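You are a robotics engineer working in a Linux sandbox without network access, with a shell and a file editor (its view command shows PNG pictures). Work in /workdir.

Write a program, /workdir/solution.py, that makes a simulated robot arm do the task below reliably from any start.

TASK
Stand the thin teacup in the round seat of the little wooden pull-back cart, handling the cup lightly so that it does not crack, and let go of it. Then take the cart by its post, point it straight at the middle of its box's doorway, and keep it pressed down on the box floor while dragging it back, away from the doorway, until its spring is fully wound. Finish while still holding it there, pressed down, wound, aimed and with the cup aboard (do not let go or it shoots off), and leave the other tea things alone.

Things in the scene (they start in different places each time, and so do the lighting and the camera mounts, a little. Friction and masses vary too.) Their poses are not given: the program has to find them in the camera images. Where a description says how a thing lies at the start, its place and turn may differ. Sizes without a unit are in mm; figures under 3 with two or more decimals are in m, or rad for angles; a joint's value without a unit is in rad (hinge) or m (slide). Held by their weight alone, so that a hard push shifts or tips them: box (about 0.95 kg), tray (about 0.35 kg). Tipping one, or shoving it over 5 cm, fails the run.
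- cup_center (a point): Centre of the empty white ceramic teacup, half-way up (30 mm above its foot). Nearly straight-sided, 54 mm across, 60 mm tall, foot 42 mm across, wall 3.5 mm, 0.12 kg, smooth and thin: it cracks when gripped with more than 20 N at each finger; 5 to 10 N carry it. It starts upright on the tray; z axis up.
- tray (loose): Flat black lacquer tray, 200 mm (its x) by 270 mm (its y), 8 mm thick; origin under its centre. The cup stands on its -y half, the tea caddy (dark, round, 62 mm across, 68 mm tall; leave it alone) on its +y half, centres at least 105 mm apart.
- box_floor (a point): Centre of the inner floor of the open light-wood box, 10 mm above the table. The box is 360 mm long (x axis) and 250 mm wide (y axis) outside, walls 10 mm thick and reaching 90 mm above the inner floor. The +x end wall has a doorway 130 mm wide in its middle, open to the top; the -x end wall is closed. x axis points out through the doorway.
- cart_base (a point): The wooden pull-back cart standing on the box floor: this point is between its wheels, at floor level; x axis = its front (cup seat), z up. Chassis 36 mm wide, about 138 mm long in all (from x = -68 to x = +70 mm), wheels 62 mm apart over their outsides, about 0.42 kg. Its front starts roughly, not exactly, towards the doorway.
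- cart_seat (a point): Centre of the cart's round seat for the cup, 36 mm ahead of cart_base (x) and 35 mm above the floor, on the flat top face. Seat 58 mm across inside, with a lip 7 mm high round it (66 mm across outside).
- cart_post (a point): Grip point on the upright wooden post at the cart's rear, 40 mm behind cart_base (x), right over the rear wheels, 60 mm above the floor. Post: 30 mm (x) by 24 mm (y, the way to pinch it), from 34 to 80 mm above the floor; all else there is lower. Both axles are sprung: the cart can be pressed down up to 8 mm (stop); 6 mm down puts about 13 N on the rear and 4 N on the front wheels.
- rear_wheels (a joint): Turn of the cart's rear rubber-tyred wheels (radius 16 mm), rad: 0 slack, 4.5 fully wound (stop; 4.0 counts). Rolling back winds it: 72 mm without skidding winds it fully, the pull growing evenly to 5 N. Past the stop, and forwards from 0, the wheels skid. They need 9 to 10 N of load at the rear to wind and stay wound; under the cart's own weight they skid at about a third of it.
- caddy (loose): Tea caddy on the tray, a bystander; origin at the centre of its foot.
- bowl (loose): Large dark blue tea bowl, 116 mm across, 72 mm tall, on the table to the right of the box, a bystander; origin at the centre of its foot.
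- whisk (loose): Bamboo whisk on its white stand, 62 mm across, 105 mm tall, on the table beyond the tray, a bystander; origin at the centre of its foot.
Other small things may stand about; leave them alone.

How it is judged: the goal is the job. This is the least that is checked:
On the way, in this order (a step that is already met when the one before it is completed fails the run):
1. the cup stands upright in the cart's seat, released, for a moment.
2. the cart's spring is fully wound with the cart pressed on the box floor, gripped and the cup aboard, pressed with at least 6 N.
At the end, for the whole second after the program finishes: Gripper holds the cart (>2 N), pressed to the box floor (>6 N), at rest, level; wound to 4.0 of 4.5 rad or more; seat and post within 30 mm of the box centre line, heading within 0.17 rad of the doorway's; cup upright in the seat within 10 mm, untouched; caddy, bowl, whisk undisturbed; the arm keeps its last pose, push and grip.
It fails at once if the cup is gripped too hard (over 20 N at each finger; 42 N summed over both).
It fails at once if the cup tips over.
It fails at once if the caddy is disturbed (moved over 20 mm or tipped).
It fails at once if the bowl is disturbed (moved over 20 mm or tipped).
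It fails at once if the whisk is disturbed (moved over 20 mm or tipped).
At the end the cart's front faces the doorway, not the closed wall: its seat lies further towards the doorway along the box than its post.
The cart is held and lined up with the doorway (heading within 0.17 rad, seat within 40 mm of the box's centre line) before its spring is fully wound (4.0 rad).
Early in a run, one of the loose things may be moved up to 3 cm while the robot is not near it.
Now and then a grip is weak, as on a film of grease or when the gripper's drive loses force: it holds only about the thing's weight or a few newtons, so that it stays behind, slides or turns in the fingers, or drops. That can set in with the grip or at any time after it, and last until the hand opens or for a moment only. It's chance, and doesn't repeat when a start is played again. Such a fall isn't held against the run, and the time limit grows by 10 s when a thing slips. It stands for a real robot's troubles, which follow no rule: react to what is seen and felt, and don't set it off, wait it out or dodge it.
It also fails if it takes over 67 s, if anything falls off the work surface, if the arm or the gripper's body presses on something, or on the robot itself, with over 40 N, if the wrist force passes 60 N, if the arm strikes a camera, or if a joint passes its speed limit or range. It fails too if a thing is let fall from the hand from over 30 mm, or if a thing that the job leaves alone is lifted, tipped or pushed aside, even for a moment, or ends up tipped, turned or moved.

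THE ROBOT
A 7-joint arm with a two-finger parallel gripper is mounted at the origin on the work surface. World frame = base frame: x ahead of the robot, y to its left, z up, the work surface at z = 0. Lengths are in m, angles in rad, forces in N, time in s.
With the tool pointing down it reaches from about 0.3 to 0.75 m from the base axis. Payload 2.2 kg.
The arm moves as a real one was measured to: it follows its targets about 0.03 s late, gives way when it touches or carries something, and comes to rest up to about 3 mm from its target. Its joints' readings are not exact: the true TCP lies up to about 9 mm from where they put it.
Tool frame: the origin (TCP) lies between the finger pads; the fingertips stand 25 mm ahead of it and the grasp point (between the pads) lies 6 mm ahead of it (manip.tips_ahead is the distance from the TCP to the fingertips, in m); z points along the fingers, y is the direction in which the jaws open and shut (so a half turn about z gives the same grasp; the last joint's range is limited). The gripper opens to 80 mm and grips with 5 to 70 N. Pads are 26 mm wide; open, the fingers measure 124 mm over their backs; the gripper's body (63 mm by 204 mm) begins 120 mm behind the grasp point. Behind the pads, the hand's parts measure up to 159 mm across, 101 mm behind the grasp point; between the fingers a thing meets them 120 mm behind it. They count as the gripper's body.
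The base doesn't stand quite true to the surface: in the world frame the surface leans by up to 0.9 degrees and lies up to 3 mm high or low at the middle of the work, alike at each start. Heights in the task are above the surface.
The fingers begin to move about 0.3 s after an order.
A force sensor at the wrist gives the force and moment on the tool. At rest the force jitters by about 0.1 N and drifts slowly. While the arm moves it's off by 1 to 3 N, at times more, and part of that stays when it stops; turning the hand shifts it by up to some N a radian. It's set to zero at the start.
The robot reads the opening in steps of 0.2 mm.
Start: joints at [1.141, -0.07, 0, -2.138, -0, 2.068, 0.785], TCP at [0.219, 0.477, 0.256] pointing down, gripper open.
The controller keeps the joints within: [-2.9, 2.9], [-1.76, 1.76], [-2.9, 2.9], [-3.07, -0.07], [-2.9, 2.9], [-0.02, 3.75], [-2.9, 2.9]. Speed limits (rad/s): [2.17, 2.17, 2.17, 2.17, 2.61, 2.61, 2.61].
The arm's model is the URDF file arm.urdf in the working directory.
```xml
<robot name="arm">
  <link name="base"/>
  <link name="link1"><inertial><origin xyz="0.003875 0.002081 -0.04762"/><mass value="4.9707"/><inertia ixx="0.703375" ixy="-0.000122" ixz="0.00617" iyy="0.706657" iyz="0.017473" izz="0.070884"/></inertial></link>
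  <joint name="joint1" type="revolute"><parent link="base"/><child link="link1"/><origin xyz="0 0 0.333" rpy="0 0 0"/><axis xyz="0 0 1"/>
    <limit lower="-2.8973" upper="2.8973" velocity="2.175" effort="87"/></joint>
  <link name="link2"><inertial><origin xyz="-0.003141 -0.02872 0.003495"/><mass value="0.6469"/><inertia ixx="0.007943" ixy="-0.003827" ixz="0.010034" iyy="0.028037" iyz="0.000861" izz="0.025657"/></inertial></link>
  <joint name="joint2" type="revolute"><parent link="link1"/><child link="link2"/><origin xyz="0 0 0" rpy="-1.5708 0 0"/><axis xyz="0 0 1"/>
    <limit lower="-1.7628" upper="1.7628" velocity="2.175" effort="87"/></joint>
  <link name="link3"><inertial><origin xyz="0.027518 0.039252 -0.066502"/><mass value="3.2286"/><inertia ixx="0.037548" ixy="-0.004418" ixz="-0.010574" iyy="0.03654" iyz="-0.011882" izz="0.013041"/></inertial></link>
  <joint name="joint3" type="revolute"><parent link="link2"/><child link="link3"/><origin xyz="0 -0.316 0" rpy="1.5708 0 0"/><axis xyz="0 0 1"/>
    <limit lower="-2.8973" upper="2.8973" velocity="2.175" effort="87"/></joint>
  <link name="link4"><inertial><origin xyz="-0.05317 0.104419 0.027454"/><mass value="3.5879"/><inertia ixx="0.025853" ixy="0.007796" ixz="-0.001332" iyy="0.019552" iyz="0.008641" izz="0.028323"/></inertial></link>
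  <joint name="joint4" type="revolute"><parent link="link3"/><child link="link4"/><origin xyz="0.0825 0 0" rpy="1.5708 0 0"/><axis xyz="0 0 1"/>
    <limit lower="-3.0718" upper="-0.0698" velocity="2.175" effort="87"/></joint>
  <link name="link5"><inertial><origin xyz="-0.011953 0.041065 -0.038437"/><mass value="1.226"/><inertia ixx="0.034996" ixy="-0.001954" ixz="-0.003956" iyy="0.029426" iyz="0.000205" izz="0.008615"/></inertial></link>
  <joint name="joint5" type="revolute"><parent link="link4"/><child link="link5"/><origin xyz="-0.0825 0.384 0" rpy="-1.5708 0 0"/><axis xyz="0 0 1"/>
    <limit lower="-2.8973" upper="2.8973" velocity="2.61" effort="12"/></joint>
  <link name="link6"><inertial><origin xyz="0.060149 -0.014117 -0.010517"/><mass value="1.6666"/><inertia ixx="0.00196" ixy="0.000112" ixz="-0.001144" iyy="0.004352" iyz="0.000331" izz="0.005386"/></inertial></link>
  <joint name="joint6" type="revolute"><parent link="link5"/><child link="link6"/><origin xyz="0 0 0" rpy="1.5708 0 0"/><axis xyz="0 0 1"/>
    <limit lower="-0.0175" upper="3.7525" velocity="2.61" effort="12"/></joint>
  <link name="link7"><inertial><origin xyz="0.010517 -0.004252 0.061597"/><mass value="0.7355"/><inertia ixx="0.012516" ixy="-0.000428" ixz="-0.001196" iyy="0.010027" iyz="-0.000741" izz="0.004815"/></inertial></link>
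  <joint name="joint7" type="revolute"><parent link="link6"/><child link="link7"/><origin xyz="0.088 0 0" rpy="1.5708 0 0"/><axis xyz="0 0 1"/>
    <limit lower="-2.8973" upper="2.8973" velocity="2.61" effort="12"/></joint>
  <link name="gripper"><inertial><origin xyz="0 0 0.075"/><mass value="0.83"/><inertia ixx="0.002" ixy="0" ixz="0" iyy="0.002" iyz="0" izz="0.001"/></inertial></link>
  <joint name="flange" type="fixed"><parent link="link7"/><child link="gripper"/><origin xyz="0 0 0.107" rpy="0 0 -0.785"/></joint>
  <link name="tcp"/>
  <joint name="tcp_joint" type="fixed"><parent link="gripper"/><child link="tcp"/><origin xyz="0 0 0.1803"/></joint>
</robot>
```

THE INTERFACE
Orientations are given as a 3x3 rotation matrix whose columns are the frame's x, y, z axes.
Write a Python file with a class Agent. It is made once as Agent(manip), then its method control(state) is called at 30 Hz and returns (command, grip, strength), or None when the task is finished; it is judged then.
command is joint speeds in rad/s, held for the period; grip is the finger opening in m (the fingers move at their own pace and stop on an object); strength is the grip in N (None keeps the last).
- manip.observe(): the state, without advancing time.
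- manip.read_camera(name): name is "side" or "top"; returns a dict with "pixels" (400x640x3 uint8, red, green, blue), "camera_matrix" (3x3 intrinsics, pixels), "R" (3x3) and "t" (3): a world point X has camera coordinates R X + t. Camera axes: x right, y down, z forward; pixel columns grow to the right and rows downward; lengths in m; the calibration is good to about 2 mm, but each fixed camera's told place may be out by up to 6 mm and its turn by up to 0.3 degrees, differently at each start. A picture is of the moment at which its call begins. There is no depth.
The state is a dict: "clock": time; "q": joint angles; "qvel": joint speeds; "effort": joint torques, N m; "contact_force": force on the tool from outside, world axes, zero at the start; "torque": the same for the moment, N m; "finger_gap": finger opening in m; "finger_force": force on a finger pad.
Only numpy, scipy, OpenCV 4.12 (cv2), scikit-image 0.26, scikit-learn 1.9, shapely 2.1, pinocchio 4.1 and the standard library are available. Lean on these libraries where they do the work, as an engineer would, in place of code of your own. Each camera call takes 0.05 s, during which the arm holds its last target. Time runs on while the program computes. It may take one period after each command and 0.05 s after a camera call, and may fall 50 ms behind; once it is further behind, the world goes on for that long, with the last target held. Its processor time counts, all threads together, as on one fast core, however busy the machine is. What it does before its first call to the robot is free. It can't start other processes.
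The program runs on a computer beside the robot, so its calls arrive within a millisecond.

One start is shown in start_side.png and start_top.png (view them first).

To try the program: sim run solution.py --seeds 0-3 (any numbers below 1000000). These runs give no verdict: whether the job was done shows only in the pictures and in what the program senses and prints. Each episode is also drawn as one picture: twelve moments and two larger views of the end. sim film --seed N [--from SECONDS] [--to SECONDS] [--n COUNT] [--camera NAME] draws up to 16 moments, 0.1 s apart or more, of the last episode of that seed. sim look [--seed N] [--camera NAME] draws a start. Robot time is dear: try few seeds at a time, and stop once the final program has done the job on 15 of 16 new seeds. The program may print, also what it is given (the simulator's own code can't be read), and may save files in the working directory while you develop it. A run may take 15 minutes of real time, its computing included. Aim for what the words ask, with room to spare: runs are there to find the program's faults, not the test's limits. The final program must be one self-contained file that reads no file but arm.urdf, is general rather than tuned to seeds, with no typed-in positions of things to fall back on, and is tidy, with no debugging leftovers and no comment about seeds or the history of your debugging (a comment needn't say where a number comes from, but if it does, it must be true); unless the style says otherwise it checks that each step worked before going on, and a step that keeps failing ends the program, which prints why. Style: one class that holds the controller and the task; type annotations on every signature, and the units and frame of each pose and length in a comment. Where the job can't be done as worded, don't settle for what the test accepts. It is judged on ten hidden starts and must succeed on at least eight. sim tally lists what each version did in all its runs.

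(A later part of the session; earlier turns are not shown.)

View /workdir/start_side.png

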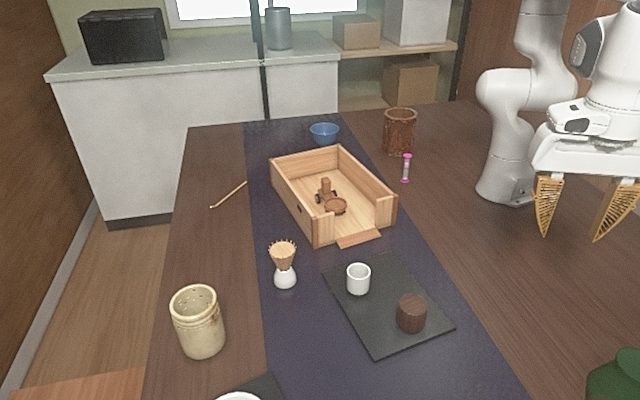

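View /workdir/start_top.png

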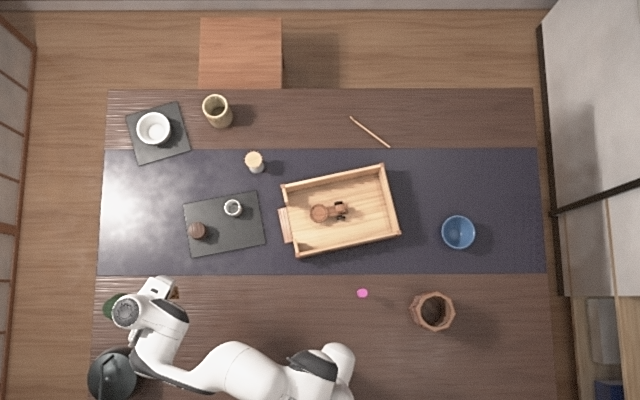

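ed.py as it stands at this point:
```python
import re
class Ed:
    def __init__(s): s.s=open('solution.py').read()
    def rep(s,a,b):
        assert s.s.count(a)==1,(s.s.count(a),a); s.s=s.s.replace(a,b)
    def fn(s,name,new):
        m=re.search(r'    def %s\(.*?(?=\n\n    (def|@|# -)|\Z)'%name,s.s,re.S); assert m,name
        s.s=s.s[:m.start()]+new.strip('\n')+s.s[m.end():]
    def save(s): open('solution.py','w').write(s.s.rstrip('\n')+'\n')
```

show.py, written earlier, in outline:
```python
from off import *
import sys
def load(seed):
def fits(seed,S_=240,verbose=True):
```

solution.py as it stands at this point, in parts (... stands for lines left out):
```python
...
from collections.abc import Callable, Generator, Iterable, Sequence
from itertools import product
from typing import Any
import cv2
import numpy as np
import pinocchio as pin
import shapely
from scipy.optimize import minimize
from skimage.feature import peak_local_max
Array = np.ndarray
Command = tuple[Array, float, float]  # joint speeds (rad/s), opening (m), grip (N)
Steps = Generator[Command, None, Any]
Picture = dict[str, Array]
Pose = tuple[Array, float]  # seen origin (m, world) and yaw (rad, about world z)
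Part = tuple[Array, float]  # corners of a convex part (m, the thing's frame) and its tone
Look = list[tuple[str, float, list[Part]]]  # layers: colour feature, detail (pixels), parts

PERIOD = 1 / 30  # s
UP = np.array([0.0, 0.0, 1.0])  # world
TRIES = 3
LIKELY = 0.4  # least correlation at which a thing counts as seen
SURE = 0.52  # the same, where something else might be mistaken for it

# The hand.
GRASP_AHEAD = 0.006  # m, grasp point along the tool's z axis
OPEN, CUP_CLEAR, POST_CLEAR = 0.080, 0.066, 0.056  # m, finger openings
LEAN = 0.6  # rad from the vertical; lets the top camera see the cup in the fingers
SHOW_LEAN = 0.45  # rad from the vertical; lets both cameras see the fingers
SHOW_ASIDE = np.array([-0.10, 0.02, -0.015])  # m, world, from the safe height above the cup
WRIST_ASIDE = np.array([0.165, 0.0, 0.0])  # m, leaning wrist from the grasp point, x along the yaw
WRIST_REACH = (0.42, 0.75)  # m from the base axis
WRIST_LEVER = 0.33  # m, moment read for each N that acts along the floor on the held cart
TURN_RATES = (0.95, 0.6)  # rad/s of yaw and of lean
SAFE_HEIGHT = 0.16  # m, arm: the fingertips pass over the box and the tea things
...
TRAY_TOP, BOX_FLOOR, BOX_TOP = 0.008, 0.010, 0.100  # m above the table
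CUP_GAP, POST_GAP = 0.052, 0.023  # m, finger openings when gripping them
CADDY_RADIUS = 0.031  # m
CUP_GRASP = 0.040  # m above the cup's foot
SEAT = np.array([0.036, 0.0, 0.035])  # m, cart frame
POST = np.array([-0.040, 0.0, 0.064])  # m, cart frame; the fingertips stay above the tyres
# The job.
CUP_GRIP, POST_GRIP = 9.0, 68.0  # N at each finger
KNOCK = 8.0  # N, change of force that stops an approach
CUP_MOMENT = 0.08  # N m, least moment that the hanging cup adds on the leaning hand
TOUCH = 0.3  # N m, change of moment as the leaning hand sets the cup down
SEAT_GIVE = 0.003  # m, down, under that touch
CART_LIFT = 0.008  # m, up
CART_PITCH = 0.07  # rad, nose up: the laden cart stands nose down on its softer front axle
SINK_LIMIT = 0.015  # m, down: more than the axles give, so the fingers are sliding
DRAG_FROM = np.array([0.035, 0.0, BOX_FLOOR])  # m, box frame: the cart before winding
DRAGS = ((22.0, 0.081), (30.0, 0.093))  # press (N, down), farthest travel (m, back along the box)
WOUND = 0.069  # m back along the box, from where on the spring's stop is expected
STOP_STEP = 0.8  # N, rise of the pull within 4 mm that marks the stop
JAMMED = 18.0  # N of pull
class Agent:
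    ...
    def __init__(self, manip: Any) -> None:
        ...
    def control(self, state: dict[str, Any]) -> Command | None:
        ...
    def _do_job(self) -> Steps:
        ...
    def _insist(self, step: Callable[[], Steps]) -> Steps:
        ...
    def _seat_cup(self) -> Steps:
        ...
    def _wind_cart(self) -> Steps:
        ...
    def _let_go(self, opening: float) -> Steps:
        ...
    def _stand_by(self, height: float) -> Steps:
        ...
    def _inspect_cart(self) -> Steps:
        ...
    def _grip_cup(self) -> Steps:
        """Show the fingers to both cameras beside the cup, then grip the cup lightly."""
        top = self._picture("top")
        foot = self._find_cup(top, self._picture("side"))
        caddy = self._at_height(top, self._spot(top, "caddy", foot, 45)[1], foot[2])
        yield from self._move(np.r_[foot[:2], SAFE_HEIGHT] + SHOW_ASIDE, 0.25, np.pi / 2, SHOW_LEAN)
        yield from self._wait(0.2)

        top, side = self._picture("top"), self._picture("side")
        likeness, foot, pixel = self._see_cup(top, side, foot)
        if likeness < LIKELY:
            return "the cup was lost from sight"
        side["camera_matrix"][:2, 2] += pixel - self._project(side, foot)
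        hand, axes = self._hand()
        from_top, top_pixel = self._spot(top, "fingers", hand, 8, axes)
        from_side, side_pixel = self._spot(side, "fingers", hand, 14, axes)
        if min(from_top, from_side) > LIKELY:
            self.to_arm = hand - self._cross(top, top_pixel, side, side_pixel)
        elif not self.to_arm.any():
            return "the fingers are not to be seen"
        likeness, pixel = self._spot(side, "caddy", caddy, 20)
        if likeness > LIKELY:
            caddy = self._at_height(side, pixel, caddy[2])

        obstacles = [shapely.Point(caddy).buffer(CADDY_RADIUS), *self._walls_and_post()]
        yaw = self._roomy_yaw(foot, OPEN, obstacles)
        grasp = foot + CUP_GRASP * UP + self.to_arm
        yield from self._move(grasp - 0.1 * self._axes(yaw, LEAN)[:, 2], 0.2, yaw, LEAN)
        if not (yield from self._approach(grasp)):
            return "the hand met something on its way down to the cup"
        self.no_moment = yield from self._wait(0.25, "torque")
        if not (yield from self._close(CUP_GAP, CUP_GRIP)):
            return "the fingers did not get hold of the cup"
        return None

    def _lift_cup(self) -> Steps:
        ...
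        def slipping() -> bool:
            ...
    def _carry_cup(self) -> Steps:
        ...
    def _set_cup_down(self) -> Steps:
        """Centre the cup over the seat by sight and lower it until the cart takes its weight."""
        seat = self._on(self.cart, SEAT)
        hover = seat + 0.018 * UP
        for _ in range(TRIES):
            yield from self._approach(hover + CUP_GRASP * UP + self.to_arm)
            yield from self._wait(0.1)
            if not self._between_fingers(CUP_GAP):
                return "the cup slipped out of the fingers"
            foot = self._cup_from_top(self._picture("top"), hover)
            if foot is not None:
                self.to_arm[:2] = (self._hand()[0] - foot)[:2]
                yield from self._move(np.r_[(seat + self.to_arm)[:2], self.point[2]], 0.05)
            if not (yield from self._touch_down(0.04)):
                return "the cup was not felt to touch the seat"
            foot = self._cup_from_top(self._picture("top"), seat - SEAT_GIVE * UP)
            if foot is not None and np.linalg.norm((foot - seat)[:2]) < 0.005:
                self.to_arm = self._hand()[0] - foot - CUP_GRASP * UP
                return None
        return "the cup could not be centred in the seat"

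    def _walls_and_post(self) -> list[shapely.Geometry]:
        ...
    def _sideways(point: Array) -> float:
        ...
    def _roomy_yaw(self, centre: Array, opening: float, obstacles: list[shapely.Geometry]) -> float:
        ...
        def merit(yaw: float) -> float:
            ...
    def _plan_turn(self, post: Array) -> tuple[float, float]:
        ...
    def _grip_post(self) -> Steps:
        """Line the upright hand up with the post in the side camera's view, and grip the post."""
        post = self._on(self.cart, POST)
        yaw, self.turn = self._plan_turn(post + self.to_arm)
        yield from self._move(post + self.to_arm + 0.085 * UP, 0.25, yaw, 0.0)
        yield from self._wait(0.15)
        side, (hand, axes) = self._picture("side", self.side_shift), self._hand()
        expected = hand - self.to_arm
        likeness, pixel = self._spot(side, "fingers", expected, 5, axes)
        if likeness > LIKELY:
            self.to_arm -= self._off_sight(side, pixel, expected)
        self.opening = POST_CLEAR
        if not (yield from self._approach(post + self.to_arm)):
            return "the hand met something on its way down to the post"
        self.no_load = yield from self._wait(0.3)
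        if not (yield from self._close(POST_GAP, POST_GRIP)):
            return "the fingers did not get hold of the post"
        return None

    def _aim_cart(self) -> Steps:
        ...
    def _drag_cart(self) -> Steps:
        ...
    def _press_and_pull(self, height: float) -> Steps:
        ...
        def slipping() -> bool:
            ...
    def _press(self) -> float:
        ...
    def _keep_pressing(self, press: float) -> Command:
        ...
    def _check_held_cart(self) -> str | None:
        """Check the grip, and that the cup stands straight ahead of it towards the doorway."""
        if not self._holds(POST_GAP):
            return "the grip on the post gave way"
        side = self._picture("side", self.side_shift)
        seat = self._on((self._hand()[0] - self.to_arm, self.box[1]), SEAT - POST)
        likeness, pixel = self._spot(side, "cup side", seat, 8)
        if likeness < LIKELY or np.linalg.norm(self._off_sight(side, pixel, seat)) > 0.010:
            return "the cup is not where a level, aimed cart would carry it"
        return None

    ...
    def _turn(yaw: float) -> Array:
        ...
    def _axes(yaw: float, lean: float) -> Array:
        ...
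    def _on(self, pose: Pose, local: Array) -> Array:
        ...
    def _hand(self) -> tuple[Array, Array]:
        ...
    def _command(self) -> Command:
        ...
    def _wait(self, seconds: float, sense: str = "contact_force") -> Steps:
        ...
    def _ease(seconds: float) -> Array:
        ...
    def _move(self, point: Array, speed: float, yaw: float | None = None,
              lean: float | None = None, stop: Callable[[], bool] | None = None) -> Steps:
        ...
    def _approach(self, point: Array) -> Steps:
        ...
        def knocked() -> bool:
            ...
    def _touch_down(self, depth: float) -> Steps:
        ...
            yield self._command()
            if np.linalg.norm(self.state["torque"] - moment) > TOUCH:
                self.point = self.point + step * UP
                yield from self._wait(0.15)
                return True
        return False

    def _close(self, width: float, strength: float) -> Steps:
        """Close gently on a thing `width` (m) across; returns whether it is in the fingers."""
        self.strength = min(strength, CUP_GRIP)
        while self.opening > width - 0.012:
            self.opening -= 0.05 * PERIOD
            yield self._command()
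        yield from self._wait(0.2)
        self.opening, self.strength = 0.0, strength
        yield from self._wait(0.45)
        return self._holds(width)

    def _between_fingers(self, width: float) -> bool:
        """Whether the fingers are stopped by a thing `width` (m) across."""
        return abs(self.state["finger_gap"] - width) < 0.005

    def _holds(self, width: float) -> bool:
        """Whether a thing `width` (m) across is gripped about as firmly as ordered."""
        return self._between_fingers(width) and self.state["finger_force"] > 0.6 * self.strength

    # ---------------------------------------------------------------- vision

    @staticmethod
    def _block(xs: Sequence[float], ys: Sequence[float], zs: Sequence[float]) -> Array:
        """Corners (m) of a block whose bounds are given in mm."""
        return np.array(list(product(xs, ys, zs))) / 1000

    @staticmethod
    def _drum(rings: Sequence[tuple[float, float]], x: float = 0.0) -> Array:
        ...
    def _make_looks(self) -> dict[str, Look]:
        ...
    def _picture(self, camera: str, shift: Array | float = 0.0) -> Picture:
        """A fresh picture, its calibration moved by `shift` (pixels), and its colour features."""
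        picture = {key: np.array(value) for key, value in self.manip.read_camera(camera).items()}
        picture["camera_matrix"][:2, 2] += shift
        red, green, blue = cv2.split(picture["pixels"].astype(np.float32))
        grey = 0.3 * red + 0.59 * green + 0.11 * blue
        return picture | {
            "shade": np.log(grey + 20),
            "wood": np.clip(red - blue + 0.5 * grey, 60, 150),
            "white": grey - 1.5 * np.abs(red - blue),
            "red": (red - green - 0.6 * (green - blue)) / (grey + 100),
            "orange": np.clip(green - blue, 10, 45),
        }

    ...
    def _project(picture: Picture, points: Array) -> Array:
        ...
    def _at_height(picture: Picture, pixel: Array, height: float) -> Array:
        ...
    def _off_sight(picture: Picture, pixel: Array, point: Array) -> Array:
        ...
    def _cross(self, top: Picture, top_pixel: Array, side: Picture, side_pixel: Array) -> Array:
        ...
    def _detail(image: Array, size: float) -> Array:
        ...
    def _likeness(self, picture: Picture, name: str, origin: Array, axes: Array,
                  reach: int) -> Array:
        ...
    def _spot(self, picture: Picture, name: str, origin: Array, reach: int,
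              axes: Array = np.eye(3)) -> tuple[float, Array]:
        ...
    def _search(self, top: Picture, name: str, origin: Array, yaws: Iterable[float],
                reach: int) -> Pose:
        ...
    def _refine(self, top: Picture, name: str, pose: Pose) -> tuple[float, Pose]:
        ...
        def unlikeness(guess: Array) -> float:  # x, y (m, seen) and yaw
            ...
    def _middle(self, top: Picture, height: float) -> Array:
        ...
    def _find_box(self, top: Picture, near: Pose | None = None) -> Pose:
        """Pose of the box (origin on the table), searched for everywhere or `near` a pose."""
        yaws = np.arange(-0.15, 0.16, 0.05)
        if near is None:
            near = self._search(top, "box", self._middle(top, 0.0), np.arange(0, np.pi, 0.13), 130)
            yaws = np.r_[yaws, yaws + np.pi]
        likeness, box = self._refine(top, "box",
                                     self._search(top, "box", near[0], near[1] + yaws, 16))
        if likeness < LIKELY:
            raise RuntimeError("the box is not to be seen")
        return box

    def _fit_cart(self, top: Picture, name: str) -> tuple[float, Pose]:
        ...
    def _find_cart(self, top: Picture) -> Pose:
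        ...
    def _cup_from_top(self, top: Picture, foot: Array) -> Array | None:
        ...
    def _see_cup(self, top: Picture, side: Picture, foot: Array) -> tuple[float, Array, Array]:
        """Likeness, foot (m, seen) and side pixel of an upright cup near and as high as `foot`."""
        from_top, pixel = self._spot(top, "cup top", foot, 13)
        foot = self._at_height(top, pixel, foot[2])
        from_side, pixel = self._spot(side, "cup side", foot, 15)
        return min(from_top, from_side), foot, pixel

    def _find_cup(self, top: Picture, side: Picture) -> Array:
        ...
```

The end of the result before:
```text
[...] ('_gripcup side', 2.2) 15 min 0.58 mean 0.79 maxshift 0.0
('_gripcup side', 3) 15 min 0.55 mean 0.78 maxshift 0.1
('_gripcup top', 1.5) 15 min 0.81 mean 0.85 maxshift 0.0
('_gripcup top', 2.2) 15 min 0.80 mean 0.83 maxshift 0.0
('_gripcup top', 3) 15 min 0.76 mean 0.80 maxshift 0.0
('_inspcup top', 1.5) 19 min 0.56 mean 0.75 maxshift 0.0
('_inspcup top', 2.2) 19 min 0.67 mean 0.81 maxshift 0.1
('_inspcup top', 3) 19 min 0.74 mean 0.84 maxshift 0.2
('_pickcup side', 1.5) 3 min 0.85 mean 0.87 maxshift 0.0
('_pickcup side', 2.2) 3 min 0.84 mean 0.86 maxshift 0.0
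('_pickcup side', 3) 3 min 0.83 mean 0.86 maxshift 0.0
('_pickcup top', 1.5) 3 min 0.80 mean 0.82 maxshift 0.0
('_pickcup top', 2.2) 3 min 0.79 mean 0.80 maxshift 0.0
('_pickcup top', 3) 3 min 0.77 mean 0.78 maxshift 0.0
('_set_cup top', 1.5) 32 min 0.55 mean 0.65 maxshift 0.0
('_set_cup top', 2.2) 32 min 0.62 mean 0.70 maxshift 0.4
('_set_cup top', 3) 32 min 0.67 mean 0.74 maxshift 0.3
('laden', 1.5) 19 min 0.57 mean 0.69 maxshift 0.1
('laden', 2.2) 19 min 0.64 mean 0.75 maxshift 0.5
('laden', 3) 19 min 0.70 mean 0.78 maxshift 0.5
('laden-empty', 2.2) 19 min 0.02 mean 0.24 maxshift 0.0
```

```bash
cd /workdir; python3 - <<'E'
from ed import Ed
e=Ed()
e.rep('grey - 1.5 *','grey - 2.5 *')
e.rep('LIKELY = 0.4 ','LIKELY = 0.33 ')
e.rep('SURE = 0.52','SURE = 0.55')
e.rep('return min(from_top, from_side), foot, pixel','return (from_top + from_side) / 2, foot, pixel')
e.rep('''        if likeness < LIKELY:
            return "the cup was lost''','''        if likeness < SURE:
            return "the cup was lost''')
e.rep('''        if likeness > LIKELY:
            caddy =''','''        if likeness > SURE:
            caddy =''')
e.rep('if likeness < LIKELY or np.linalg','if likeness < SURE or np.linalg')
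e.rep('CART_PITCH = 0.07 ','CART_PITCH = 0.065 ')
e.rep('''        seat = self._on((self._hand()[0] - self.to_arm, self.box[1]), SEAT - POST)
''','''        from_post = pin.rpy.rpyToMatrix(0.0, -CART_PITCH, float(self.box[1])) @ (SEAT - POST)
        seat = self._hand()[0] - self.to_arm + from_post  # m, seen
''')
e.rep('self.to_arm = self._hand()[0] - foot - CUP_GRASP * UP','self.to_arm[:2] = (self._hand()[0] - foot)[:2]')
e.rep('expected, 5, axes','expected, 6, axes')
e.rep('TRIES = 3','TRIES = 4')
e.fn('_close','''
    def _close(self, width: float, strength: float) -> Steps:
        """Close gently on a thing `width` (m) across, afresh if the grip comes out weak.

        Returns whether it is held with `strength` (N).
        """
        wide = self.opening
        for _ in range(2):
            if self.opening < wide:
                print(f"At {self.state['clock']:.1f} s: the grip is weak")
                self.opening = wide
                yield from self._wait(0.6)
            self.strength = CUP_GRIP
            while self.opening > width - 0.012:
                self.opening -= 0.05 * PERIOD
                yield self._command()
            yield from self._wait(0.2)
            self.opening, self.strength = 0.0, strength
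            yield from self._wait(0.45)
            if self._holds(width) or not self._between_fingers(width):
                break
        return self._holds(width)
''')
e.save()
E
cat > t7.py <<'E'
from show import *
from skimage.feature import peak_local_max
for s in list(range(12))+list(range(100,108)):
    if s<50: d=pickle.load(open(f'data/s{s}.pkl','rb'));st,T,Sd=d['st'],d['top'][0],d['side'][0]
    else: d=load(s);st,T,Sd=d['tr'][0]['st'],d['pics'][0]['c'],d['pics'][1]['c']
    a=mk(st);top,side=pic(a,T,'top'),pic(a,Sd,'side');m=a._middle(top,.008)
    sh=peak_local_max(a._likeness(top,'cup top',m,np.eye(3),170),min_distance=6,num_peaks=12)[:,::-1]-170
    r=[a._see_cup(top,side,a._at_height(top,a._project(top,m)+x,.008)) for x in sh];k=int(np.argmax([x[0] for x in r]))
    print(s,'rank',k,'%.2f'%r[k][0],'rival %.2f'%max(x[0] for x in r if np.linalg.norm(x[1]-r[k][1])>.02),end=' | ')
E
python3 t7.py; echo; cat solution.py
```

```text
0 rank 0 0.78 rival 0.50 | 1 rank 0 0.78 rival 0.53 | 2 rank 0 0.87 rival 0.48 | 3 rank 0 0.82 rival 0.48 | 4 rank 0 0.80 rival 0.47 | 5 rank 0 0.84 rival 0.44 | 6 rank 0 0.80 rival 0.42 | 7 rank 0 0.85 rival 0.50 | 8 rank 0 0.83 rival 0.45 | 9 rank 0 0.87 rival 0.56 | 10 rank 0 0.82 rival 0.48 | 11 rank 0 0.88 rival 0.51 | 100 rank 0 0.82 rival 0.45 | 101 rank 0 0.85 rival 0.48 | 102 rank 0 0.84 rival 0.45 | 103 rank 0 0.80 rival 0.49 | 104 rank 0 0.86 rival 0.50 | 105 rank 0 0.80 rival 0.43 | 106 rank 0 0.87 rival 0.55 | 107 rank 0 0.70 rival 0.43 | 
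"""Stand the teacup in the pull-back cart, aim the cart at the doorway and wind it.

Units are m, rad, N and s. Points are in the world (base) frame unless a comment says otherwise.
A "seen" point is where the top camera puts a thing; an "arm" point is where the joint readings
put it. The two differ by a few mm, which is measured near each thing before it is touched.
"""
from collections.abc import Callable, Generator, Iterable, Sequence
from itertools import product
from typing import Any

import cv2
import numpy as np
import pinocchio as pin
import shapely
from scipy.optimize import minimize
from skimage.feature import peak_local_max

Array = np.ndarray
Command = tuple[Array, float, float]  # joint speeds (rad/s), opening (m), grip (N)
Steps = Generator[Command, None, Any]
Picture = dict[str, Array]
Pose = tuple[Array, float]  # seen origin (m, world) and yaw (rad, about world z)
Part = tuple[Array, float]  # corners of a convex part (m, the thing's frame) and its tone
Look = list[tuple[str, float, list[Part]]]  # layers: colour feature, detail (pixels), parts

PERIOD = 1 / 30  # s
UP = np.array([0.0, 0.0, 1.0])  # world
TRIES = 4
LIKELY = 0.33  # least correlation at which a thing counts as seen
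SURE = 0.55  # the same, where something else might be mistaken for it

# The hand.
GRASP_AHEAD = 0.006  # m, grasp point along the tool's z axis
OPEN, CUP_CLEAR, POST_CLEAR = 0.080, 0.066, 0.056  # m, finger openings
LEAN = 0.6  # rad from the vertical; lets the top camera see the cup in the fingers
SHOW_LEAN = 0.45  # rad from the vertical; lets both cameras see the fingers
SHOW_ASIDE = np.array([-0.10, 0.02, -0.015])  # m, world, from the safe height above the cup
WRIST_ASIDE = np.array([0.165, 0.0, 0.0])  # m, leaning wrist from the grasp point, x along the yaw
WRIST_REACH = (0.42, 0.75)  # m from the base axis
WRIST_LEVER = 0.33  # m, moment read for each N that acts along the floor on the held cart
TURN_RATES = (0.95, 0.6)  # rad/s of yaw and of lean
SAFE_HEIGHT = 0.16  # m, arm: the fingertips pass over the box and the tea things

# The things.
TRAY_TOP, BOX_FLOOR, BOX_TOP = 0.008, 0.010, 0.100  # m above the table
CUP_GAP, POST_GAP = 0.052, 0.023  # m, finger openings when gripping them
CADDY_RADIUS = 0.031  # m
CUP_GRASP = 0.040  # m above the cup's foot
SEAT = np.array([0.036, 0.0, 0.035])  # m, cart frame
POST = np.array([-0.040, 0.0, 0.064])  # m, cart frame; the fingertips stay above the tyres

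# The job.
CUP_GRIP, POST_GRIP = 9.0, 68.0  # N at each finger
KNOCK = 8.0  # N, change of force that stops an approach
CUP_MOMENT = 0.08  # N m, least moment that the hanging cup adds on the leaning hand
TOUCH = 0.3  # N m, change of moment as the leaning hand sets the cup down
SEAT_GIVE = 0.003  # m, down, under that touch
CART_LIFT = 0.008  # m, up
CART_PITCH = 0.065  # rad, nose up: the laden cart stands nose down on its softer front axle
SINK_LIMIT = 0.015  # m, down: more than the axles give, so the fingers are sliding
DRAG_FROM = np.array([0.035, 0.0, BOX_FLOOR])  # m, box frame: the cart before winding
DRAGS = ((22.0, 0.081), (30.0, 0.093))  # press (N, down), farthest travel (m, back along the box)
WOUND = 0.069  # m back along the box, from where on the spring's stop is expected
STOP_STEP = 0.8  # N, rise of the pull within 4 mm that marks the stop
JAMMED = 18.0  # N of pull


class Agent:
    """Finds the things in the pictures and does the job, one command per period."""

    def __init__(self, manip: Any) -> None:
        cv2.setNumThreads(1)
        self.manip = manip
        self.model = pin.buildModelFromUrdf("arm.urdf")
        self.data = self.model.createData()
        self.tcp = self.model.getFrameId("tcp")
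        self.looks = self._make_looks()
        self.state = manip.observe()
        self.q_target = np.array(self.state["q"])
        self.opening, self.strength = OPEN, CUP_GRIP
        # Hand target: grasp point (m, arm), yaw of the tool's x axis and lean about its y axis.
        self.point, axes = self._hand()
        self.yaw, self.lean = float(np.arctan2(axes[1, 0], axes[0, 0])), 0.0
        self.to_arm = np.zeros(3)  # m, world: added to a seen point, it gives the arm point
        self.side_shift = np.zeros(2)  # pixels that make the two cameras agree at the box
        self.box: Pose  # origin on the table under its centre, x out through the doorway
        self.cart: Pose  # origin on the box floor between its wheels, x to its front
        self.turn = 0.0  # rad about world z that will point the cart at the doorway
        self.no_load = np.zeros(3)  # N, world: the force reading with nothing on the hand
        self.no_moment = np.zeros(3)  # N m, world: the moment reading before a contact
        self.job = self._do_job()

    def control(self, state: dict[str, Any]) -> Command | None:
        self.state = state
        try:
            return next(self.job, None)
        except RuntimeError as reason:
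            print(f"Giving up at {state['clock']:.1f} s: {reason}")
            return None

    # ---------------------------------------------------------------- the job

    def _do_job(self) -> Steps:
        top, side = self._picture("top"), self._picture("side")
        self.box = self._find_box(top)
        self.cart = self._find_cart(top)
        _, pixel = self._spot(side, "box", self.box[0], 12, self._turn(self.box[1]))
        self.side_shift = pixel - self._project(side, self.box[0])
        yield from self._insist(self._seat_cup)
        yield from self._insist(self._wind_cart)
        print(f"Done at {self.state['clock']:.1f} s: holding the cart wound, aimed and laden")

    def _insist(self, step: Callable[[], Steps]) -> Steps:
        """Repeat a step until it works. Each step returns what went wrong, or None."""
        for _ in range(TRIES):
            fault = yield from step()
            if fault is None:
                return
            print(f"At {self.state['clock']:.1f} s: {fault}")
        raise RuntimeError(f"{TRIES} tries failed, the last because {fault}")

    def _seat_cup(self) -> Steps:
        """Stand the cup in the seat; ends with the hand empty and clear of everything."""
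        if fault := (yield from self._grip_cup()) or (yield from self._lift_cup()):
            yield from self._let_go(OPEN)
            return fault
        fault = (yield from self._carry_cup()) or (yield from self._set_cup_down())
        yield from self._let_go(CUP_CLEAR)
        unseated = yield from self._inspect_cart()
        return unseated and (fault or unseated)

    def _wind_cart(self) -> Steps:
        """Take the cart, aim it and wind it; after a fault, leave it slack and look again."""
        fault = ((yield from self._grip_post()) or (yield from self._aim_cart())
                 or (yield from self._drag_cart()))
        if fault:
            yield from self._let_go(POST_CLEAR)
            if (yield from self._inspect_cart()):
                yield from self._insist(self._seat_cup)
        return fault

    def _let_go(self, opening: float) -> Steps:
        """Open the fingers to `opening` (m) and rise above the box's walls."""
        self.opening = opening
        yield from self._wait(0.6)
        yield from self._move(np.r_[self.point[:2], max(self.point[2], SAFE_HEIGHT)], 0.15)
        self.opening = OPEN

    def _stand_by(self, height: float) -> Steps:
        """Go beside the cart, at `height` (m, arm), where the top camera sees past the hand."""
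        point = self._on((self.cart[0], self._sideways(self.cart[0]) + 0.3), np.array([0.14, 0, 0]))
        yaw = self._roomy_yaw(point, OPEN, [])
        yield from self._move(np.r_[point[:2], height], 0.3, yaw, LEAN)

    def _inspect_cart(self) -> Steps:
        """Locate the box and the cart afresh, and check that the cup stands in the seat."""
        yield from self._stand_by(SAFE_HEIGHT + 0.03)
        top = self._picture("top")
        self.box = self._find_box(top, self.box)
        likeness, self.cart = self._fit_cart(top, "laden cart")
        seat = self._on(self.cart, SEAT)
        foot = self._cup_from_top(top, seat)
        if likeness > SURE and foot is not None and np.linalg.norm(foot - seat) < 0.007:
            return None
        self.cart = self._find_cart(top)
        return "the cup does not stand in the seat"

    # ---------------------------------------------------------------- the cup

    def _grip_cup(self) -> Steps:
        """Show the fingers to both cameras beside the cup, then grip the cup lightly."""
        top = self._picture("top")
        foot = self._find_cup(top, self._picture("side"))
        caddy = self._at_height(top, self._spot(top, "caddy", foot, 45)[1], foot[2])
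        yield from self._move(np.r_[foot[:2], SAFE_HEIGHT] + SHOW_ASIDE, 0.25, np.pi / 2, SHOW_LEAN)
        yield from self._wait(0.2)

        top, side = self._picture("top"), self._picture("side")
        likeness, foot, pixel = self._see_cup(top, side, foot)
        if likeness < SURE:
            return "the cup was lost from sight"
        side["camera_matrix"][:2, 2] += pixel - self._project(side, foot)
        hand, axes = self._hand()
        from_top, top_pixel = self._spot(top, "fingers", hand, 8, axes)
        from_side, side_pixel = self._spot(side, "fingers", hand, 14, axes)
        if min(from_top, from_side) > LIKELY:
            self.to_arm = hand - self._cross(top, top_pixel, side, side_pixel)
        elif not self.to_arm.any():
            return "the fingers are not to be seen"
        likeness, pixel = self._spot(side, "caddy", caddy, 20)
        if likeness > SURE:
            caddy = self._at_height(side, pixel, caddy[2])

        obstacles = [shapely.Point(caddy).buffer(CADDY_RADIUS), *self._walls_and_post()]
        yaw = self._roomy_yaw(foot, OPEN, obstacles)
        grasp = foot + CUP_GRASP * UP + self.to_arm
        yield from self._move(grasp - 0.1 * self._axes(yaw, LEAN)[:, 2], 0.2, yaw, LEAN)
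        if not (yield from self._approach(grasp)):
            return "the hand met something on its way down to the cup"
        self.no_moment = yield from self._wait(0.25, "torque")
        if not (yield from self._close(CUP_GAP, CUP_GRIP)):
            return "the fingers did not get hold of the cup"
        return None

    def _lift_cup(self) -> Steps:
        """Raise the cup a little, feel its weight and raise it over the height of the box."""
        grasp, gap = self.point, self.state["finger_gap"]

        def slipping() -> bool:
            return gap - self.state["finger_gap"] > 0.00035 or not self._holds(CUP_GAP)

        yield from self._move(grasp + 0.012 * UP, 0.05)
        moment = (yield from self._wait(0.25, "torque")) - self.no_moment
        if moment @ self._hand()[1][:, 1] > CUP_MOMENT:
            high = np.r_[grasp[:2], BOX_TOP + 0.02 + CUP_GRASP + self.to_arm[2]]
            if not (yield from self._move(high, 0.2, stop=slipping)):
                return None
        if self._between_fingers(CUP_GAP):
            yield from self._approach(grasp)
        return "the cup slipped as it was lifted"

    def _carry_cup(self) -> Steps:
        """Take the cup over the box's wall to above the seat, looking at the cart on the way."""
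        height = self.point[2]  # m, arm
        yield from self._stand_by(height)
        if not self._between_fingers(CUP_GAP):
            return "the cup slipped out of the fingers"
        top = self._picture("top")
        self.box = self._find_box(top, self.box)
        self.cart = self._find_cart(top)
        seat = self._on(self.cart, SEAT)
        yaw = self._roomy_yaw(seat, CUP_CLEAR, self._walls_and_post())
        yield from self._move(np.r_[(seat + self.to_arm)[:2], height], 0.2, yaw)
        return None

    def _set_cup_down(self) -> Steps:
        """Centre the cup over the seat by sight and lower it until the cart takes its weight."""
        seat = self._on(self.cart, SEAT)
        hover = seat + 0.018 * UP
        for _ in range(TRIES):
            yield from self._approach(hover + CUP_GRASP * UP + self.to_arm)
            yield from self._wait(0.1)
            if not self._between_fingers(CUP_GAP):
                return "the cup slipped out of the fingers"
            foot = self._cup_from_top(self._picture("top"), hover)
            if foot is not None:
                self.to_arm[:2] = (self._hand()[0] - foot)[:2]
                yield from self._move(np.r_[(seat + self.to_arm)[:2], self.point[2]], 0.05)
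            if not (yield from self._touch_down(0.04)):
                return "the cup was not felt to touch the seat"
            foot = self._cup_from_top(self._picture("top"), seat - SEAT_GIVE * UP)
            if foot is not None and np.linalg.norm((foot - seat)[:2]) < 0.005:
                self.to_arm[:2] = (self._hand()[0] - foot)[:2]
                return None
        return "the cup could not be centred in the seat"

    def _walls_and_post(self) -> list[shapely.Geometry]:
        """Outlines (m, seen) of the inside of the box and of the cart's post."""
        walls = self._on(self.box, self._block((-170, 170), (-115, 115), (0,)))
        post = self._on(self.cart, self._block((-55, -25), (-12, 12), (0,)))
        return [shapely.MultiPoint(walls).convex_hull.exterior,
                shapely.MultiPoint(post).convex_hull]

    @staticmethod
    def _sideways(point: Array) -> float:
        """Yaw pointing to the left of the line from the base to `point` (m, world)."""
        return np.arctan2(point[1], point[0]) + np.pi / 2

    def _roomy_yaw(self, centre: Array, opening: float, obstacles: list[shapely.Geometry]) -> float:
        """Yaw for the leaning hand at `centre` (m, seen): in easy reach and off the obstacles."""
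        back = opening / 2 + 0.022  # m, from the grasp point to a finger's back
        outline = np.array([[0.035, -back, 0], [-0.022, -back, 0],  # m, from `centre`, x along yaw
                            [-0.022, back, 0], [0.035, back, 0]])

        def merit(yaw: float) -> float:
            fingers = shapely.Polygon(self._on((centre, yaw), outline))
            room = shapely.distance(fingers.buffer(-0.015), obstacles) - 0.015  # m, < 0: overlap
            reach = np.linalg.norm(self._on((centre, yaw), WRIST_ASIDE)[:2])
            return (min([0.015, *room]) - abs(reach - np.clip(reach, *WRIST_REACH))
                    - 0.005 * abs(yaw - self._sideways(centre)))

        return max(self._sideways(centre) + np.linspace(-0.8, 0.6, 15), key=merit)
< truncated lines 284-449 >
...t reading named (N or N m, world)."""
        readings = []
        for _ in range(round(seconds / PERIOD)):
            yield self._command()
            readings.append(self.state[sense])
        return np.mean(readings, axis=0)

    @staticmethod
    def _ease(seconds: float) -> Array:
        """Shares of a motion, one per period, starting and ending at rest."""
        t = np.linspace(0.0, 1.0, int(np.ceil(seconds / PERIOD)) + 1)[1:]
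        return (1 - np.cos(np.pi * t)) / 2

    def _move(self, point: Array, speed: float, yaw: float | None = None,
              lean: float | None = None, stop: Callable[[], bool] | None = None) -> Steps:
        """Take the grasp point straight to `point` (m, arm) at about `speed` (m/s).

        Returns whether `stop` cut the motion short.
        """
        start = np.r_[self.point, self.yaw, self.lean]
        end = np.r_[point, self.yaw if yaw is None else yaw, self.lean if lean is None else lean]
        way = end - start
        seconds = 0.25 + max(np.linalg.norm(way[:3]) / speed, *np.abs(way[3:]) / TURN_RATES)
        for share in self._ease(seconds):
            now = start + share * way
            self.point, self.yaw, self.lean = now[:3], now[3], now[4]
            yield self._command()
            if stop and stop():
                self.point = self._hand()[0]
                return True
        return False

    def _approach(self, point: Array) -> Steps:
        """Go slowly to `point` (m, arm); returns whether the way was free."""
        force = np.array(self.state["contact_force"])

        def knocked() -> bool:
            return np.linalg.norm(self.state["contact_force"] - force) > KNOCK

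        return not (yield from self._move(point, 0.08, stop=knocked))

    def _touch_down(self, depth: float) -> Steps:
        """Lower the hand by up to `depth` (m); returns whether what it holds came to stand."""
        yield from self._wait(0.15)
        moment = np.array(self.state["torque"])
        step = 0.02 * PERIOD  # m
        for _ in range(round(depth / step)):
            self.point = self.point - step * UP
            yield self._command()
            if np.linalg.norm(self.state["torque"] - moment) > TOUCH:
                self.point = self.point + step * UP
                yield from self._wait(0.15)
                return True
        return False

    def _close(self, width: float, strength: float) -> Steps:
        """Close gently on a thing `width` (m) across, afresh if the grip comes out weak.

        Returns whether it is held with `strength` (N).
        """
        wide = self.opening
        for _ in range(2):
            if self.opening < wide:
                print(f"At {self.state['clock']:.1f} s: the grip is weak")
                self.opening = wide
                yield from self._wait(0.6)
            self.strength = CUP_GRIP
            while self.opening > width - 0.012:
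                self.opening -= 0.05 * PERIOD
                yield self._command()
            yield from self._wait(0.2)
            self.opening, self.strength = 0.0, strength
            yield from self._wait(0.45)
            if self._holds(width) or not self._between_fingers(width):
                break
        return self._holds(width)

    def _between_fingers(self, width: float) -> bool:
        """Whether the fingers are stopped by a thing `width` (m) across."""
        return abs(self.state["finger_gap"] - width) < 0.005

    def _holds(self, width: float) -> bool:
        """Whether a thing `width` (m) across is gripped about as firmly as ordered."""
        return self._between_fingers(width) and self.state["finger_force"] > 0.6 * self.strength

    # ---------------------------------------------------------------- vision

    @staticmethod
    def _block(xs: Sequence[float], ys: Sequence[float], zs: Sequence[float]) -> Array:
        """Corners (m) of a block whose bounds are given in mm."""
        return np.array(list(product(xs, ys, zs))) / 1000

    @staticmethod
    def _drum(rings: Sequence[tuple[float, float]], x: float = 0.0) -> Array:
        """Corners (m) of an upright round part at `x`, from (radius, height) pairs, all in mm."""
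        angles = np.linspace(0, 2 * np.pi, 24, endpoint=False)
        return np.array([(x + r * np.cos(a), r * np.sin(a), z)
                         for r, z in rings for a in angles]) / 1000

    def _make_looks(self) -> dict[str, Look]:
        """How each thing looks: parts in its own frame (mm here), painted in the order given."""
        block, drum = self._block, self._drum
        box = [(block((180, 212), (-65, 65), (0, 6)), 1.0),  # the sill marks the doorway
               (block((-180, 180), (-125, 125), (0, 100)), 1.0)]
        tyres = [(drum([(16, y - 4), (16, y + 4)], -40)[:, [0, 2, 1]] + 0.016 * UP, -1.2)
                 for y in (-27, 27)]
        chassis = block((-68, 40), (-18, 18), (22, 34))
        seat = drum([(33, 32), (33, 42)], 36)
        post = block((-55, -25), (-12, 12), (34, 80))
        rear = tyres + [(chassis, -0.3), (post, -0.4), (post[1::2], -0.1)]
        cup = drum([(21, 0), (26, 8), (27, 60)])
        fingers = [(np.vstack([block((-13, 13), (40 * side, (40 + thick) * side), (z,))
                               for z, thick in ((19, 2), (-6, 15), (-30, 26), (-80, 39), (-112, 39))]),
                    1.0) for side in (-1, 1)]  # tool axes, from the grasp point
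        fingers.append((block((-20, 20), (-90, 90), (-140, -118)), 0.0))  # the hand, in front
        return {
            "box": [("wood", 6.0, box)],
            "cart": [("shade", 3.0, rear + [(seat, -0.55), (drum([(27.5, 39)], 36), -0.2)]),
                     ("red", 6.0, [(chassis, 1.0), (seat, 1.0), (post, 1.0)])],
            "laden cart": [("shade", 3.0, rear + [(seat, -0.55), (cup + SEAT, 0.1)]),
                           ("white", 6.0, [(chassis, -0.3), (seat, -0.3), (cup + SEAT, 1.0)])],
            "cup top": [("white", 4.0, [(cup, 0.5), (drum([(27, 60)]), 1.0),
                                        (drum([(22, 60)]), 0.6)])],
            "cup side": [("white", 5.0, [(cup, 1.0)])],
            "caddy": [("red", 6.0, [(drum([(31, 0), (31, 68)]), 1.0)])],
            "fingers": [("orange", 5.0, fingers)],
        }

    def _picture(self, camera: str, shift: Array | float = 0.0) -> Picture:
        """A fresh picture, its calibration moved by `shift` (pixels), and its colour features."""
        picture = {key: np.array(value) for key, value in self.manip.read_camera(camera).items()}
        picture["camera_matrix"][:2, 2] += shift
        red, green, blue = cv2.split(picture["pixels"].astype(np.float32))
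        grey = 0.3 * red + 0.59 * green + 0.11 * blue
        return picture | {
            "shade": np.log(grey + 20),
            "wood": np.clip(red - blue + 0.5 * grey, 60, 150),
            "white": grey - 2.5 * np.abs(red - blue),
            "red": (red - green - 0.6 * (green - blue)) / (grey + 100),
            "orange": np.clip(green - blue, 10, 45),
        }

    @staticmethod
    def _project(picture: Picture, points: Array) -> Array:
        """Pixels (column, row) of points (m, world)."""
        rays = (points @ picture["R"].T + picture["t"]) @ picture["camera_matrix"].T
        return rays[..., :2] / rays[..., 2:]

    @staticmethod
    def _at_height(picture: Picture, pixel: Array, height: float) -> Array:
        """The point (m, world) at `height` (m) on a pixel's line of sight."""
        eye = -picture["R"].T @ picture["t"]
        ray = picture["R"].T @ np.linalg.solve(picture["camera_matrix"], [*pixel, 1.0])
        return eye + ray * (height - eye[2]) / ray[2]

    @staticmethod
    def _off_sight(picture: Picture, pixel: Array, point: Array) -> Array:
        """The shortest way (m, world) from `point` (m, seen) to a pixel's line of sight."""
        ray = np.linalg.solve(picture["camera_matrix"], [*pixel, 1.0])
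        local = picture["R"] @ point + picture["t"]
        return picture["R"].T @ (ray * (ray @ local) / (ray @ ray) - local)

    def _cross(self, top: Picture, top_pixel: Array, side: Picture, side_pixel: Array) -> Array:
        """The seen point (m) on the top camera's line of sight that best fits the side view."""
        low, high = (self._at_height(top, top_pixel, height) for height in (-0.05, 0.30))
        points = np.linspace(low, high, 1400)
        return points[np.linalg.norm(self._project(side, points) - side_pixel, axis=1).argmin()]

    @staticmethod
    def _detail(image: Array, size: float) -> Array:
        """The image without pixel noise and without shading broader than `size` (pixels)."""
        return cv2.GaussianBlur(image, (0, 0), 0.6) - cv2.GaussianBlur(image, (0, 0), size)

    def _likeness(self, picture: Picture, name: str, origin: Array, axes: Array,
                  reach: int) -> Array:
        """Correlation with a thing painted at `origin` (m, world), shifted up to `reach` pixels."""
        fine = 2 if name == "box" else 6  # samples per pixel
        look = self.looks[name]
        corners = np.vstack([corners for _, _, parts in look for corners, _ in parts])
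        outline = self._project(picture, origin + corners @ axes.T)
        low = np.floor(outline.min(axis=0)).astype(int) - 4
        size = np.ceil(outline.max(axis=0)).astype(int) + 5 - low
        maps = []
        for feature, detail, parts in look:
            canvas = np.zeros(size[::-1] * fine, np.float32)
            for corners, tone in parts:
                pixels = (self._project(picture, origin + corners @ axes.T) - low + 0.5) * fine
                hull = cv2.convexHull(np.round((pixels - 0.5) * 16).astype(np.int32))
                cv2.fillConvexPoly(canvas, hull, tone, shift=4)
            painted = cv2.resize(canvas, size, interpolation=cv2.INTER_AREA)
            window = cv2.getRectSubPix(picture[feature], size + 2 * reach, low + (size - 1) / 2)
            maps.append(cv2.matchTemplate(self._detail(window, detail),
                                          self._detail(painted, detail), cv2.TM_CCOEFF_NORMED))
        return np.mean(maps, axis=0)

    def _spot(self, picture: Picture, name: str, origin: Array, reach: int,
              axes: Array = np.eye(3)) -> tuple[float, Array]:
        """Best likeness of a thing expected at `origin` (m, world), and its origin's pixel."""
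        likeness = self._likeness(picture, name, origin, axes, reach + 1)
        _, best, _, (x, y) = cv2.minMaxLoc(likeness[1:-1, 1:-1])
        fraction = [np.clip((a - c) / (2 * min(a - 2 * b + c, -1e-6)), -1, 1)
                    for a, b, c in (likeness[y + 1, x:x + 3], likeness[y:y + 3, x + 1])]
        return best, self._project(picture, origin) + (x - reach, y - reach) + fraction

    def _search(self, top: Picture, name: str, origin: Array, yaws: Iterable[float],
                reach: int) -> Pose:
        """The likeliest pose of a thing within `reach` pixels of `origin` (m, seen)."""
        (_, pixel), yaw = max(((self._spot(top, name, origin, reach, self._turn(yaw)), yaw)
                               for yaw in yaws), key=lambda found: found[0][0])
        return self._at_height(top, pixel, origin[2]), yaw

    def _refine(self, top: Picture, name: str, pose: Pose) -> tuple[float, Pose]:
        """Likeness and pose of a thing after fitting it to a fraction of a pixel."""
        def unlikeness(guess: Array) -> float:  # x, y (m, seen) and yaw
            origin = np.r_[guess[:2], pose[0][2]]
            return -self._likeness(top, name, origin, self._turn(guess[2]), 3)[3, 3]

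        start = np.r_[pose[0][:2], pose[1]]
        simplex = np.vstack([start, start + np.diag([0.003, 0.003, 0.06])])
        fit = minimize(unlikeness, start, method="Nelder-Mead",
                       options={"initial_simplex": simplex, "maxfev": 50})
        return -fit.fun, (np.r_[fit.x[:2], pose[0][2]], fit.x[2])

    def _middle(self, top: Picture, height: float) -> Array:
        """The point (m, seen) at `height` (m) that the top camera is aimed at."""
        return self._at_height(top, top["camera_matrix"][:2, 2], height)

    def _find_box(self, top: Picture, near: Pose | None = None) -> Pose:
        """Pose of the box (origin on the table), searched for everywhere or `near` a pose."""
        yaws = np.arange(-0.15, 0.16, 0.05)
        if near is None:
            near = self._search(top, "box", self._middle(top, 0.0), np.arange(0, np.pi, 0.13), 130)
            yaws = np.r_[yaws, yaws + np.pi]
        likeness, box = self._refine(top, "box",
                                     self._search(top, "box", near[0], near[1] + yaws, 16))
        if likeness < LIKELY:
            raise RuntimeError("the box is not to be seen")
        return box

    def _fit_cart(self, top: Picture, name: str) -> tuple[float, Pose]:
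        """Likeness and pose of the cart, anywhere in the box, with the look named."""
        floor, yaws = self.box[0] + BOX_FLOOR * UP, np.arange(0, 2 * np.pi, 0.15)
        return self._refine(top, name, self._search(top, name, floor, yaws, 38))

    def _find_cart(self, top: Picture) -> Pose:
        """Pose of the empty cart (origin on the box floor)."""
        likeness, cart = self._fit_cart(top, "cart")
        if likeness < LIKELY:
            raise RuntimeError("the cart is not to be seen in the box")
        return cart

    def _cup_from_top(self, top: Picture, foot: Array) -> Array | None:
        """Foot (m, seen) of an upright cup close to and as high as `foot`, if there is one."""
        likeness, pixel = self._spot(top, "cup top", foot, 7)
        return self._at_height(top, pixel, foot[2]) if likeness > LIKELY else None

    def _see_cup(self, top: Picture, side: Picture, foot: Array) -> tuple[float, Array, Array]:
        """Likeness, foot (m, seen) and side pixel of an upright cup near and as high as `foot`."""
        from_top, pixel = self._spot(top, "cup top", foot, 13)
        foot = self._at_height(top, pixel, foot[2])
        from_side, pixel = self._spot(side, "cup side", foot, 15)
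        return (from_top + from_side) / 2, foot, pixel

    def _find_cup(self, top: Picture, side: Picture) -> Array:
        """Foot (m, seen) of the cup, standing anywhere at about the tray's height or on the cart."""
        middle, reach = self._middle(top, TRAY_TOP), 170
        likeness = self._likeness(top, "cup top", middle, np.eye(3), reach)
        shifts = peak_local_max(likeness, min_distance=6, num_peaks=12)[:, ::-1] - reach
        feet = [self._at_height(top, self._project(top, middle) + shift, TRAY_TOP)
                for shift in shifts]
        seat = self._on(self.cart, SEAT)
        feet = [seat if np.linalg.norm((foot - seat)[:2]) < 0.03 else foot for foot in feet]
        best, foot, _ = max((self._see_cup(top, side, foot) for foot in feet),
                            key=lambda found: found[0])
        if best < SURE:
            raise RuntimeError("no upright cup is to be seen")
        return foot
```

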